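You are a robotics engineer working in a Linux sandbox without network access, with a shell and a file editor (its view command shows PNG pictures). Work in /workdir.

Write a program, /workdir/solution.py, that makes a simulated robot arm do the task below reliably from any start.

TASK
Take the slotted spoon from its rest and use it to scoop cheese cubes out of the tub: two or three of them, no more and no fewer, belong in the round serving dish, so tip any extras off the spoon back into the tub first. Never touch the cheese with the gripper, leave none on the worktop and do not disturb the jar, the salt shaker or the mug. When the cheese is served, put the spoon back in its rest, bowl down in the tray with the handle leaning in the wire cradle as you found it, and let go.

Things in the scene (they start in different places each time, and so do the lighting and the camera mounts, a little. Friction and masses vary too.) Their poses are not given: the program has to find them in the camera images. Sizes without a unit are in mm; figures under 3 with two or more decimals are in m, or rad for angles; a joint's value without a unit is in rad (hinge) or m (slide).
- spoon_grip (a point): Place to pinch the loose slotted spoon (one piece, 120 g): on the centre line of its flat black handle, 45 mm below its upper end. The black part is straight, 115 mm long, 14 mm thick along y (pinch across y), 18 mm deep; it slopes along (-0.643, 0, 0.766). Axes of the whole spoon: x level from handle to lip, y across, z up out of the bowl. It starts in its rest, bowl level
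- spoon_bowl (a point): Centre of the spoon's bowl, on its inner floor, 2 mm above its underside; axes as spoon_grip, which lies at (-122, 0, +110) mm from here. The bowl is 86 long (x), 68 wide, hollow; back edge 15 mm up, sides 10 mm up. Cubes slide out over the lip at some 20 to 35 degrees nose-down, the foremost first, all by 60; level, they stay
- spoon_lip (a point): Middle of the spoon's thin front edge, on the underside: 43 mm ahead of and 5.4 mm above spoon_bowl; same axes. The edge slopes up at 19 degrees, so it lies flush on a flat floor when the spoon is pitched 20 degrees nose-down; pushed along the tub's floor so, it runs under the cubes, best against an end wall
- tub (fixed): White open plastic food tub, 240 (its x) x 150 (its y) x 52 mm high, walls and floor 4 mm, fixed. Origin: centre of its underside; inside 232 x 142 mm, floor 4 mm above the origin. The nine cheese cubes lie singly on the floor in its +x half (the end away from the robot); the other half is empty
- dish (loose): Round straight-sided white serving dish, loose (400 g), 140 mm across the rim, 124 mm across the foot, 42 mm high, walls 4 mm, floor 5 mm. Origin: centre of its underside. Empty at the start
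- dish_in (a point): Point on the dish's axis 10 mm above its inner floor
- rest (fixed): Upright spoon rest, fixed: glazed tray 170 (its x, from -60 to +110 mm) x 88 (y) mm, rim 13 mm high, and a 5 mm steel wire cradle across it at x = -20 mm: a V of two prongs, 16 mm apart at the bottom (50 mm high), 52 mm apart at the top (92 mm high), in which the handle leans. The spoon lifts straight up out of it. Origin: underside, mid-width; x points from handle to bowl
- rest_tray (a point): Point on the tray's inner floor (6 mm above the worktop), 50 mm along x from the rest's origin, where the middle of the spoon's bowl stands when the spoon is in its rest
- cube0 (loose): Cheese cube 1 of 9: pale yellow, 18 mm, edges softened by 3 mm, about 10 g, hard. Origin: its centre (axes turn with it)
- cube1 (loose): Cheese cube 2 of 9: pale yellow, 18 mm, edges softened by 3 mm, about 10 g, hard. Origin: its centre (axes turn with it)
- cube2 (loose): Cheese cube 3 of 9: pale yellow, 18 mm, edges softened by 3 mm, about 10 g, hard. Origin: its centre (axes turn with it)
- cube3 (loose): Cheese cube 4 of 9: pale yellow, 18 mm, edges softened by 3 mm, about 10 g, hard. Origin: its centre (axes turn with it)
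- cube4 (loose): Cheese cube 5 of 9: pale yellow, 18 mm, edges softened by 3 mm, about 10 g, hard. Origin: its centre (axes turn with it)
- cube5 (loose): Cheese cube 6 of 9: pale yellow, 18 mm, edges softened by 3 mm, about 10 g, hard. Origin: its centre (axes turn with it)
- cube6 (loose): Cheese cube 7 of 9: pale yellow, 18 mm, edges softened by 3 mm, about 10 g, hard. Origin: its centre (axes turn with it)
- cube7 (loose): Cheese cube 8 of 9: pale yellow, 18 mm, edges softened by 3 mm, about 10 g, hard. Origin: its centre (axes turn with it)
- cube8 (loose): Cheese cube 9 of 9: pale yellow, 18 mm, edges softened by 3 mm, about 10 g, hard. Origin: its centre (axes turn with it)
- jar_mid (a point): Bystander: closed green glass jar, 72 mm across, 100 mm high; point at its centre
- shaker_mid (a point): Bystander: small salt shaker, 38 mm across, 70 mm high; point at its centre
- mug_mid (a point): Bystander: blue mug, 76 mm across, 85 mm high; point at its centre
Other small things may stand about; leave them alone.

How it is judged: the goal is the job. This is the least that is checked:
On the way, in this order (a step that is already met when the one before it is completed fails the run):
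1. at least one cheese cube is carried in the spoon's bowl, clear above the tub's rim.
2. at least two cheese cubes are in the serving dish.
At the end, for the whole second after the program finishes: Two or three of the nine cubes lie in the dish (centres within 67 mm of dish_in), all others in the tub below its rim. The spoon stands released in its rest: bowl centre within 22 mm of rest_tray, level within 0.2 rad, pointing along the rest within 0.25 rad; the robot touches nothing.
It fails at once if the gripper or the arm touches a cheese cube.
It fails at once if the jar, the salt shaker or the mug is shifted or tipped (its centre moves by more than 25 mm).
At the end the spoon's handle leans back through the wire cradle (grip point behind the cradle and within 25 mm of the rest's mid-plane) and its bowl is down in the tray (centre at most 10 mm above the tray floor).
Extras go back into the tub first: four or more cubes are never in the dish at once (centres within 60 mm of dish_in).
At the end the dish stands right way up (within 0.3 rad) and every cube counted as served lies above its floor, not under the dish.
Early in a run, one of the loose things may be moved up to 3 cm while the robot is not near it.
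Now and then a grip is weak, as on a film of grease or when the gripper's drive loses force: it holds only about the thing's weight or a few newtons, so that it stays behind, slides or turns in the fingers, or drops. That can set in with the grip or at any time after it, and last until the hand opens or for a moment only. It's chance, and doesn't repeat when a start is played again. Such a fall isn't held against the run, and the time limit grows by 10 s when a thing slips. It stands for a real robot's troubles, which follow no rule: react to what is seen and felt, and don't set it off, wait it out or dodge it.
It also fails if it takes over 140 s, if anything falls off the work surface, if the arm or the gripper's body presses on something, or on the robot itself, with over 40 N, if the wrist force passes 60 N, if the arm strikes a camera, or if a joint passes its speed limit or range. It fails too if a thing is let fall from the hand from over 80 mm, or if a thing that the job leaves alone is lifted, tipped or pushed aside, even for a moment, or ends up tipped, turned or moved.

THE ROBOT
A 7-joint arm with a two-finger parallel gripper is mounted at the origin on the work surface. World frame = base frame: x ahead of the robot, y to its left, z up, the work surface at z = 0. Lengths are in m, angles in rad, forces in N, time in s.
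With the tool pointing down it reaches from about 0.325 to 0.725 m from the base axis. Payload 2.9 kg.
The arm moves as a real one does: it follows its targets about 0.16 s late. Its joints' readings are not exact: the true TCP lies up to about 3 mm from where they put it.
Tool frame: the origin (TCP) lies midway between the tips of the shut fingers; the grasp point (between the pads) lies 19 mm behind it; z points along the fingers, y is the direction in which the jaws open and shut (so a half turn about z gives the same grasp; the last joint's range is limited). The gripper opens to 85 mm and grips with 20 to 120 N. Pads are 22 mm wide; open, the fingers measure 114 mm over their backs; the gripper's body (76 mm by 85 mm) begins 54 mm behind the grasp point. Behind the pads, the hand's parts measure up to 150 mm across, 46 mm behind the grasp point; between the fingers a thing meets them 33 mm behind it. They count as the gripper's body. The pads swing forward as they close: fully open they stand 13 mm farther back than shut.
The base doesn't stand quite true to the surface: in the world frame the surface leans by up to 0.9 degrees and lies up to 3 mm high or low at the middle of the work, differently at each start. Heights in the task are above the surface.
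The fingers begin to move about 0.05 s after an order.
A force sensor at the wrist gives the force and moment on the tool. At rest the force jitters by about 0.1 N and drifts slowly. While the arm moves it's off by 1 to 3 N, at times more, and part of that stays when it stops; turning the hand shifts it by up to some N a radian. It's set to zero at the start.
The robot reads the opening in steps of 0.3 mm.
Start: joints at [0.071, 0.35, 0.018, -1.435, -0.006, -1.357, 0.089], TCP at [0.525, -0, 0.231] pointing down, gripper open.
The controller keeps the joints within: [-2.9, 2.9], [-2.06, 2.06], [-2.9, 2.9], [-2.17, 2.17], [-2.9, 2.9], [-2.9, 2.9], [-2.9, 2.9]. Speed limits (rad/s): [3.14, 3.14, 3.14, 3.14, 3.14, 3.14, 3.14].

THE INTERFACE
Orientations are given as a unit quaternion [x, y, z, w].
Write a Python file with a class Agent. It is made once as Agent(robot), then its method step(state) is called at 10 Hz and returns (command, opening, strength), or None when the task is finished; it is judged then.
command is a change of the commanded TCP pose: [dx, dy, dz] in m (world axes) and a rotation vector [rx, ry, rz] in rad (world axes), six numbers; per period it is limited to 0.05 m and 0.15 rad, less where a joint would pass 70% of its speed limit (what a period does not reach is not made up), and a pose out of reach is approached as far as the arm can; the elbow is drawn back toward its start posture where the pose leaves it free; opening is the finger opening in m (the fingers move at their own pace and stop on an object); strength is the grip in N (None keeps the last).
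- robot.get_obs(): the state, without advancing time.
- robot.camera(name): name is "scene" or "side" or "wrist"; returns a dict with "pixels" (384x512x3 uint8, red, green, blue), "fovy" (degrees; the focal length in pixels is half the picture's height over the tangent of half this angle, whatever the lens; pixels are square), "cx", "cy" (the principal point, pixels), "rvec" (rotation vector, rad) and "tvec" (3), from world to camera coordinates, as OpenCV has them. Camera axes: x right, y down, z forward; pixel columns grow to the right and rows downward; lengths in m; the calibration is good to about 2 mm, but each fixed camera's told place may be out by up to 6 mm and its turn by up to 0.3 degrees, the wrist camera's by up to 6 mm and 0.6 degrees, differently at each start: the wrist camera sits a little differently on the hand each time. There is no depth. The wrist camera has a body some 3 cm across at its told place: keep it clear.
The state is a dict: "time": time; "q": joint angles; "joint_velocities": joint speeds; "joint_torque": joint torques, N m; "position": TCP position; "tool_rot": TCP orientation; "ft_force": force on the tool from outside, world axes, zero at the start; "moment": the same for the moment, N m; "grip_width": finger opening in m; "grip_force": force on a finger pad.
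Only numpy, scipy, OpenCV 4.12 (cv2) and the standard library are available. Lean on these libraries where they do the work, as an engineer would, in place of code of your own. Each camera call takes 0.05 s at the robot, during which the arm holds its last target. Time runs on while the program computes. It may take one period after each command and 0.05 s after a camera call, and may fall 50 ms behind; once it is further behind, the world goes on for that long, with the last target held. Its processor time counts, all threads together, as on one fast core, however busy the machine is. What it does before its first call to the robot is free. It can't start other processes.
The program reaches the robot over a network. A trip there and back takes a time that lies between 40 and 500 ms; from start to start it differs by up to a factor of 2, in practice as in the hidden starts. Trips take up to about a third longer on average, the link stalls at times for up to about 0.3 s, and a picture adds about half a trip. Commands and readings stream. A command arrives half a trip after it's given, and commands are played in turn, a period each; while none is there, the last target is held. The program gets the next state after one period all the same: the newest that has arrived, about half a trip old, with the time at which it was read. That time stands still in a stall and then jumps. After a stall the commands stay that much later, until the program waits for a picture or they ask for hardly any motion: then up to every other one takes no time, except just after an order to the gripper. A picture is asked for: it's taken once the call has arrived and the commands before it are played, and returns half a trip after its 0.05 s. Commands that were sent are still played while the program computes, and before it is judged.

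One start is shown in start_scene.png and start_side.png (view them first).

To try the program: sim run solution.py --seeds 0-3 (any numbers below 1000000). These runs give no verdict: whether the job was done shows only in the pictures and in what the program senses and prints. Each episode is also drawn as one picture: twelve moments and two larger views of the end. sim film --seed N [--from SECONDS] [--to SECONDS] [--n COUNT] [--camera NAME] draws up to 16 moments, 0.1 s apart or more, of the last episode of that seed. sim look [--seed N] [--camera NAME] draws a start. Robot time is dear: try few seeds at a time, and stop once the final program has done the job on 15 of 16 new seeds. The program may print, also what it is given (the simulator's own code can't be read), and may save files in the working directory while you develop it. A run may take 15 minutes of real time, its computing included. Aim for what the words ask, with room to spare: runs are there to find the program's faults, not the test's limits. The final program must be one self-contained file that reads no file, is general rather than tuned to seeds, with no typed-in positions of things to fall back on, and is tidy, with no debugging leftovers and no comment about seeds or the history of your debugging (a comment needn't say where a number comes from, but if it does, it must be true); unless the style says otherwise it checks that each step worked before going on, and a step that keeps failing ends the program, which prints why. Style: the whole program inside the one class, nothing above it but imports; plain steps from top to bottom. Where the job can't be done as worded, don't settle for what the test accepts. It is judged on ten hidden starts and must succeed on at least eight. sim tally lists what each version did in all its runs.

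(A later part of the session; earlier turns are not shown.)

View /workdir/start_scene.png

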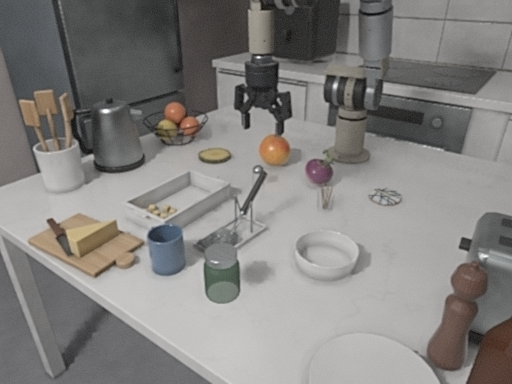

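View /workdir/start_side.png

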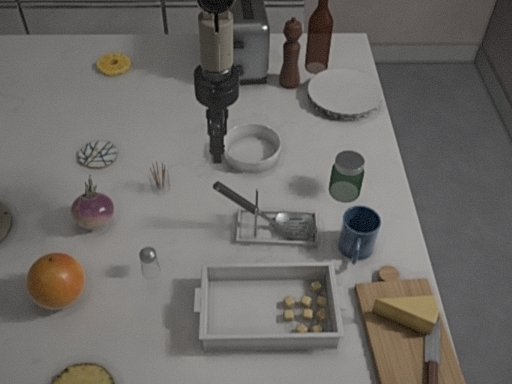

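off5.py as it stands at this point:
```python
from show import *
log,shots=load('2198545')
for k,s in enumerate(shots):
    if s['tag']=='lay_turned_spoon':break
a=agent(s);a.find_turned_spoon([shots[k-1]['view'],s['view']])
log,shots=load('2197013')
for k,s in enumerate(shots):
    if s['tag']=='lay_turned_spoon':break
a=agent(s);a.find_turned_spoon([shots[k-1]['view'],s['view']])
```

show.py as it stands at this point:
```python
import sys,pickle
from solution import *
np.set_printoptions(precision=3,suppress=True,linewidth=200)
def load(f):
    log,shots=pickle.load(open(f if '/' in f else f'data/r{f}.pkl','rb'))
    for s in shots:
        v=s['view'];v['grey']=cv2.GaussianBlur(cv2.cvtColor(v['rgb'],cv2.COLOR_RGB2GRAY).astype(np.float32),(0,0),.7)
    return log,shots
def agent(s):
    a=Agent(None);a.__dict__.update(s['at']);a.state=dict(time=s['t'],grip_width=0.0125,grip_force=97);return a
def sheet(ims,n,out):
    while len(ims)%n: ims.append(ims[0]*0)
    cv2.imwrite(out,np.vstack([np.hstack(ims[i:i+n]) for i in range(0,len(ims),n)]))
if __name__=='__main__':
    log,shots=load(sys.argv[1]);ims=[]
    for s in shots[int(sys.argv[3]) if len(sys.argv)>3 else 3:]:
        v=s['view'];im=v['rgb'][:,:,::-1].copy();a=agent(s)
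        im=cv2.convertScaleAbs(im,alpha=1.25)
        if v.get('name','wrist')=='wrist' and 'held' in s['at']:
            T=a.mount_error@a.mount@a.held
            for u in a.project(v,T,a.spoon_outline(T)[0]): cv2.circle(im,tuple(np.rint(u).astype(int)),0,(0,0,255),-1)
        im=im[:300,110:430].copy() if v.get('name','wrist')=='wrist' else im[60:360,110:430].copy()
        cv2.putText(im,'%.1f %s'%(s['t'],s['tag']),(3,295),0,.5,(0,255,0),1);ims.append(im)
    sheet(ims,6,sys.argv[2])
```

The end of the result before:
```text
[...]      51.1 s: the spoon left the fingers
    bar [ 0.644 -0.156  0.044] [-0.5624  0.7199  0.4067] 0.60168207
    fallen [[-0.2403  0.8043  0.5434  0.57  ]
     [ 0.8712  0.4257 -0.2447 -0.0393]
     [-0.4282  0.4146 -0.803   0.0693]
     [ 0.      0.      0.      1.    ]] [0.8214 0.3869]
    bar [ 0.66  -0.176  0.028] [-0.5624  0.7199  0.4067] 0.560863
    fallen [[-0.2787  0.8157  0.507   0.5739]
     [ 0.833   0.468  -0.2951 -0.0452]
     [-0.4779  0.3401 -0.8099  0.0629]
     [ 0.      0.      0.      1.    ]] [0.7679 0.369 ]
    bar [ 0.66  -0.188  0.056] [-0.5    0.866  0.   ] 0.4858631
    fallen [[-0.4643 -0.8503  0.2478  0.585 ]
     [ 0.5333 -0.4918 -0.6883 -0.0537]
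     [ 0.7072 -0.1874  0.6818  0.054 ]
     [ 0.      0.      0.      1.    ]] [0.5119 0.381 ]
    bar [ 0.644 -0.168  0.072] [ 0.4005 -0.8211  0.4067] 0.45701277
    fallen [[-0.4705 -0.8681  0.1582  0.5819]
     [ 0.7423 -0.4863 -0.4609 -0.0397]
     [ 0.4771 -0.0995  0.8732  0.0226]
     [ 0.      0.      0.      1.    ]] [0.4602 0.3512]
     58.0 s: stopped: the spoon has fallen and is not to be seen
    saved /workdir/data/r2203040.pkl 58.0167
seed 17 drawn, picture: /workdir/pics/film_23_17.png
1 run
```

```bash
cd /workdir; wc -l solution.py; python3 off5.py 2>&1 | grep refit; python3 show.py 2202007 a.png 4; python3 - <<'E'
from show import *
log,shots=load('2202007')
print([(round(s['time'],1),round(s['grip_width'],4),round(s['grip_force'],1),s['ft_force'].round(0).tolist(),s['moment'].round(2).tolist()) for s in log if 11<s['time']<18][::3])
print([(round(s['t'],1),s['tag']) for s in shots])
log,shots=load('2203040')
sheet([cv2.resize(s['view']['rgb'][:,:,::-1],None,fx=1.3,fy=1.3) for s in shots[-3:]],3,'b.png')
E
```

View /workdir/a.png

View /workdir/b.png

```text
864 solution.py
   refit [ 0.4 -1.6 -4.8 -0.2 40.6 -0.1] [0.696 0.75 ]
   refit [  3.4   3.1 -32.2   0.   35.4   0. ] [0.232 0.5  ]
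[(11.0, 0.0499, 0.0, [-0.0, -0.0, 1.0], [-0.04, 0.33, -0.01]), (11.3, 0.0499, 0.0, [0.0, 0.0, 0.0], [-0.02, 0.32, -0.01]), (11.6, 0.0499, 0.0, [0.0, -0.0, 1.0], [-0.02, 0.31, 0.01]), (11.9, 0.0137, 27.4, [-0.0, -0.0, 1.0], [-0.02, 0.32, 0.01]), (12.2, 0.0137, 27.4, [-0.0, -0.0, 1.0], [-0.05, 0.34, -0.02]), (12.5, 0.0128, 97.3, [-2.0, -0.0, 3.0], [-0.08, 0.36, -0.05]), (12.8, 0.0128, 97.2, [-0.0, -0.0, 0.0], [-0.13, 0.43, -0.07]), (13.1, 0.0128, 97.3, [-0.0, -0.0, -1.0], [-0.04, 0.6, -0.0]), (14.0, 0.0128, 97.3, [0.0, -0.0, -1.0], [-0.06, 0.57, -0.01]), (14.2, 0.0128, 97.3, [0.0, -0.0, -1.0], [-0.04, 0.56, 0.01]), (14.6, 0.0128, 97.3, [0.0, -0.0, 0.0], [-0.04, 0.48, -0.0]), (14.8, 0.0128, 97.3, [0.0, -0.0, -1.0], [-0.04, 0.56, 0.0]), (15.2, 0.0128, 97.3, [-0.0, 0.0, 1.0], [-0.01, 0.42, 0.0]), (15.5, 0.0128, 98.3, [1.0, -1.0, -0.0], [-0.02, 0.26, 0.01]), (15.7, 0.0128, 98.3, [-0.0, -0.0, -1.0], [-0.02, 0.45, 0.0]), (16.7, 0.0128, 98.3, [0.0, -0.0, -1.0], [0.04, 0.43, 0.02]), (17.0, 0.0128, 98.3, [0.0, -0.0, -1.0], [0.03, 0.4, -0.0]), (17.3, 0.0128, 98.3, [-0.0, -0.0, -1.0], [0.02, 0.47, -0.01]), (17.6, 0.0128, 98.3, [-0.0, -0.0, -1.0], [-0.01, 0.46, -0.01]), (17.9, 0.0128, 98.3, [0.0, 0.0, -1.0], [-0.0, 0.39, 0.0])]
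[(0.0, 'survey'), (1.8, 'survey'), (4.0, 'survey'), (5.9, 'survey'), (8.2, 'locate_spoon'), (13.3, 'take_spoon'), (15.8, 'check_grip'), (18.2, 'lay_turned_spoon'), (20.1, 'lay_turned_spoon'), (32.1, 'recover'), (35.9, 'locate_spoon'), (41.1, 'take_spoon'), (43.7, 'check_grip'), (46.5, 'check_grip'), (59.8, 'fetch_fallen_spoon'), (61.6, 'fetch_fallen_spoon'), (63.4, 'fetch_fallen_spoon'), (84.3, 'recover'), (88.3, 'locate_spoon'), (93.6, 'take_spoon'), (96.3, 'check_grip'), (99.2, 'check_grip'), (105.4, 'check_grip'), (112.1, 'locate_spoon')]
```

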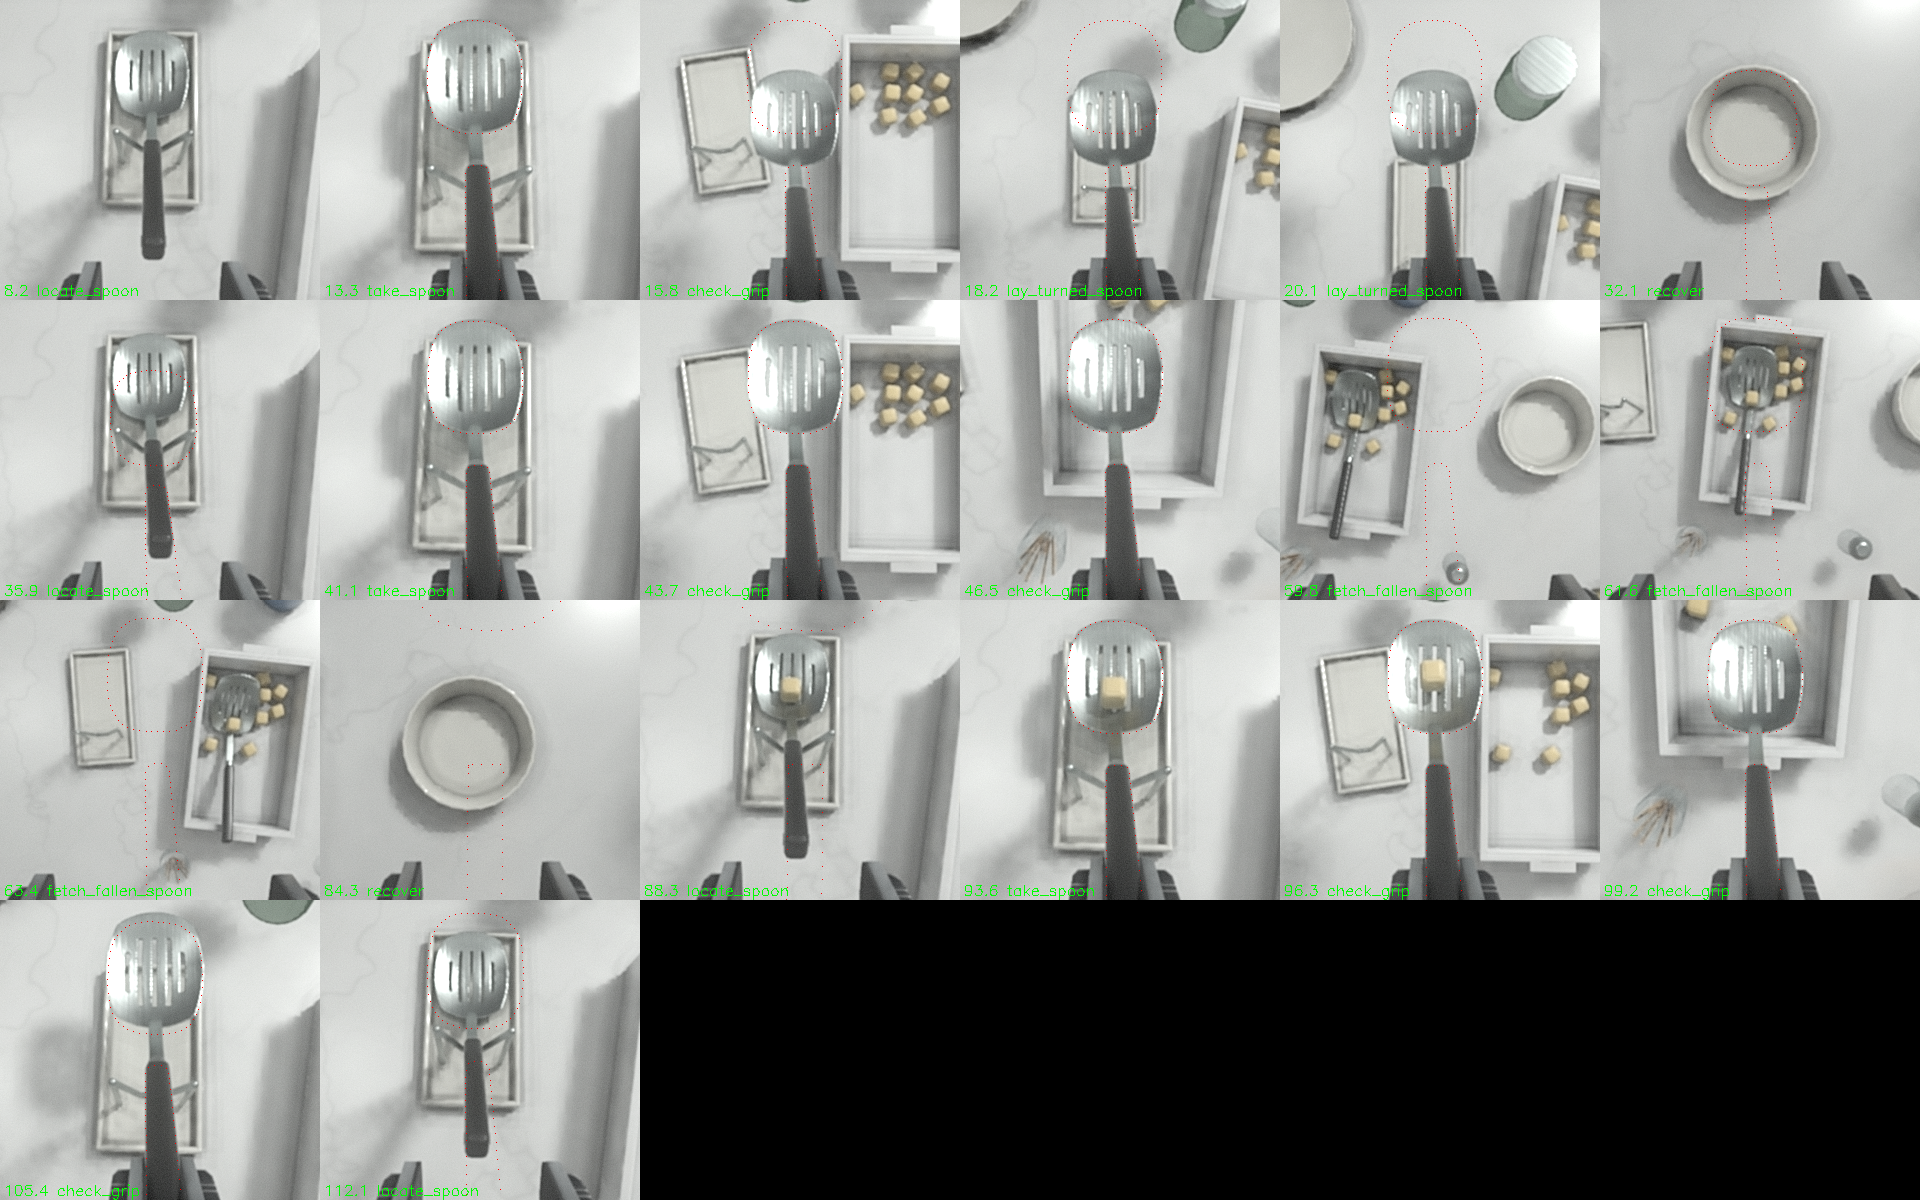

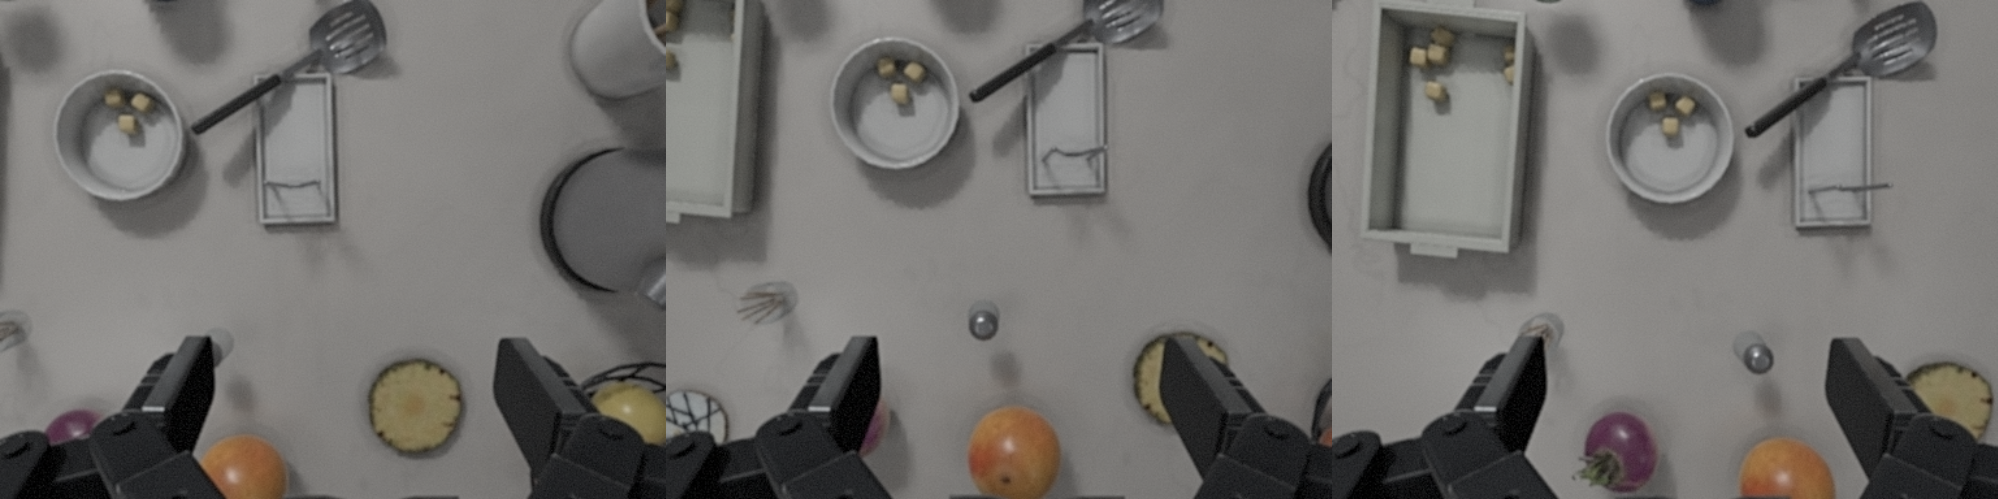

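```bash
cd /workdir; cat > off6.py <<'E'
from show import *
import time
ims=[]
for f in sys.argv[1:]:
    log,shots=load(f);sh=[s for s in shots if s['tag']=='fetch_fallen_spoon'][:3];a=agent(sh[0]);vs=[s['view'] for s in sh]
    rec=[];old=a.fit
    def fit(o,*k):
        x,s=old(o,*k);rec.append((np.linalg.inv(a.camera(o[0][0]))@o[0][1](x)));return x,s
    a.fit=fit;t=time.process_time()
    try: sp=a.find_fallen_spoon(vs);a.free_grasp(sp)
    except Exception as e: print(e);sp=None
    print('cpu',time.process_time()-t)
    for v in vs:
        sp=rec[0] if sp is None else sp
        T=a.camera(v)@sp;c=a.project(v,T,a.GRIP*.5)
        M=np.array([[2.5,0,300-2.5*c[0]],[0,2.5,250-2.5*c[1]]]);im=cv2.warpAffine(v['rgb'][:,:,::-1],M,(600,500),flags=cv2.INTER_CUBIC)
        for u in a.project(v,T,a.spoon_outline(T)[0]): cv2.circle(im,tuple(np.rint(M@np.r_[u,1]).astype(int)),1,(0,0,255),-1)
        ims.append(im)
sheet(ims,3,'a.png')
E
python3 off6.py 2203040 2202007 | grep -E "bar|cpu|spoon"
```

View /workdir/a.png

```text
bar [ 0.644 -0.156  0.044] [-0.562  0.72   0.407] 0.60168207
bar [ 0.66  -0.176  0.028] [-0.562  0.72   0.407] 0.560863
bar [ 0.66  -0.188  0.056] [-0.5    0.866  0.   ] 0.4858631
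bar [ 0.644 -0.168  0.072] [ 0.4   -0.821  0.407] 0.45701277
the spoon has fallen and is not to be seen
cpu 0.8094128200000001
bar [0.484 0.04  0.052] [-0.959  0.067  0.276] 0.38231957
cpu 0.3871603349999997
```

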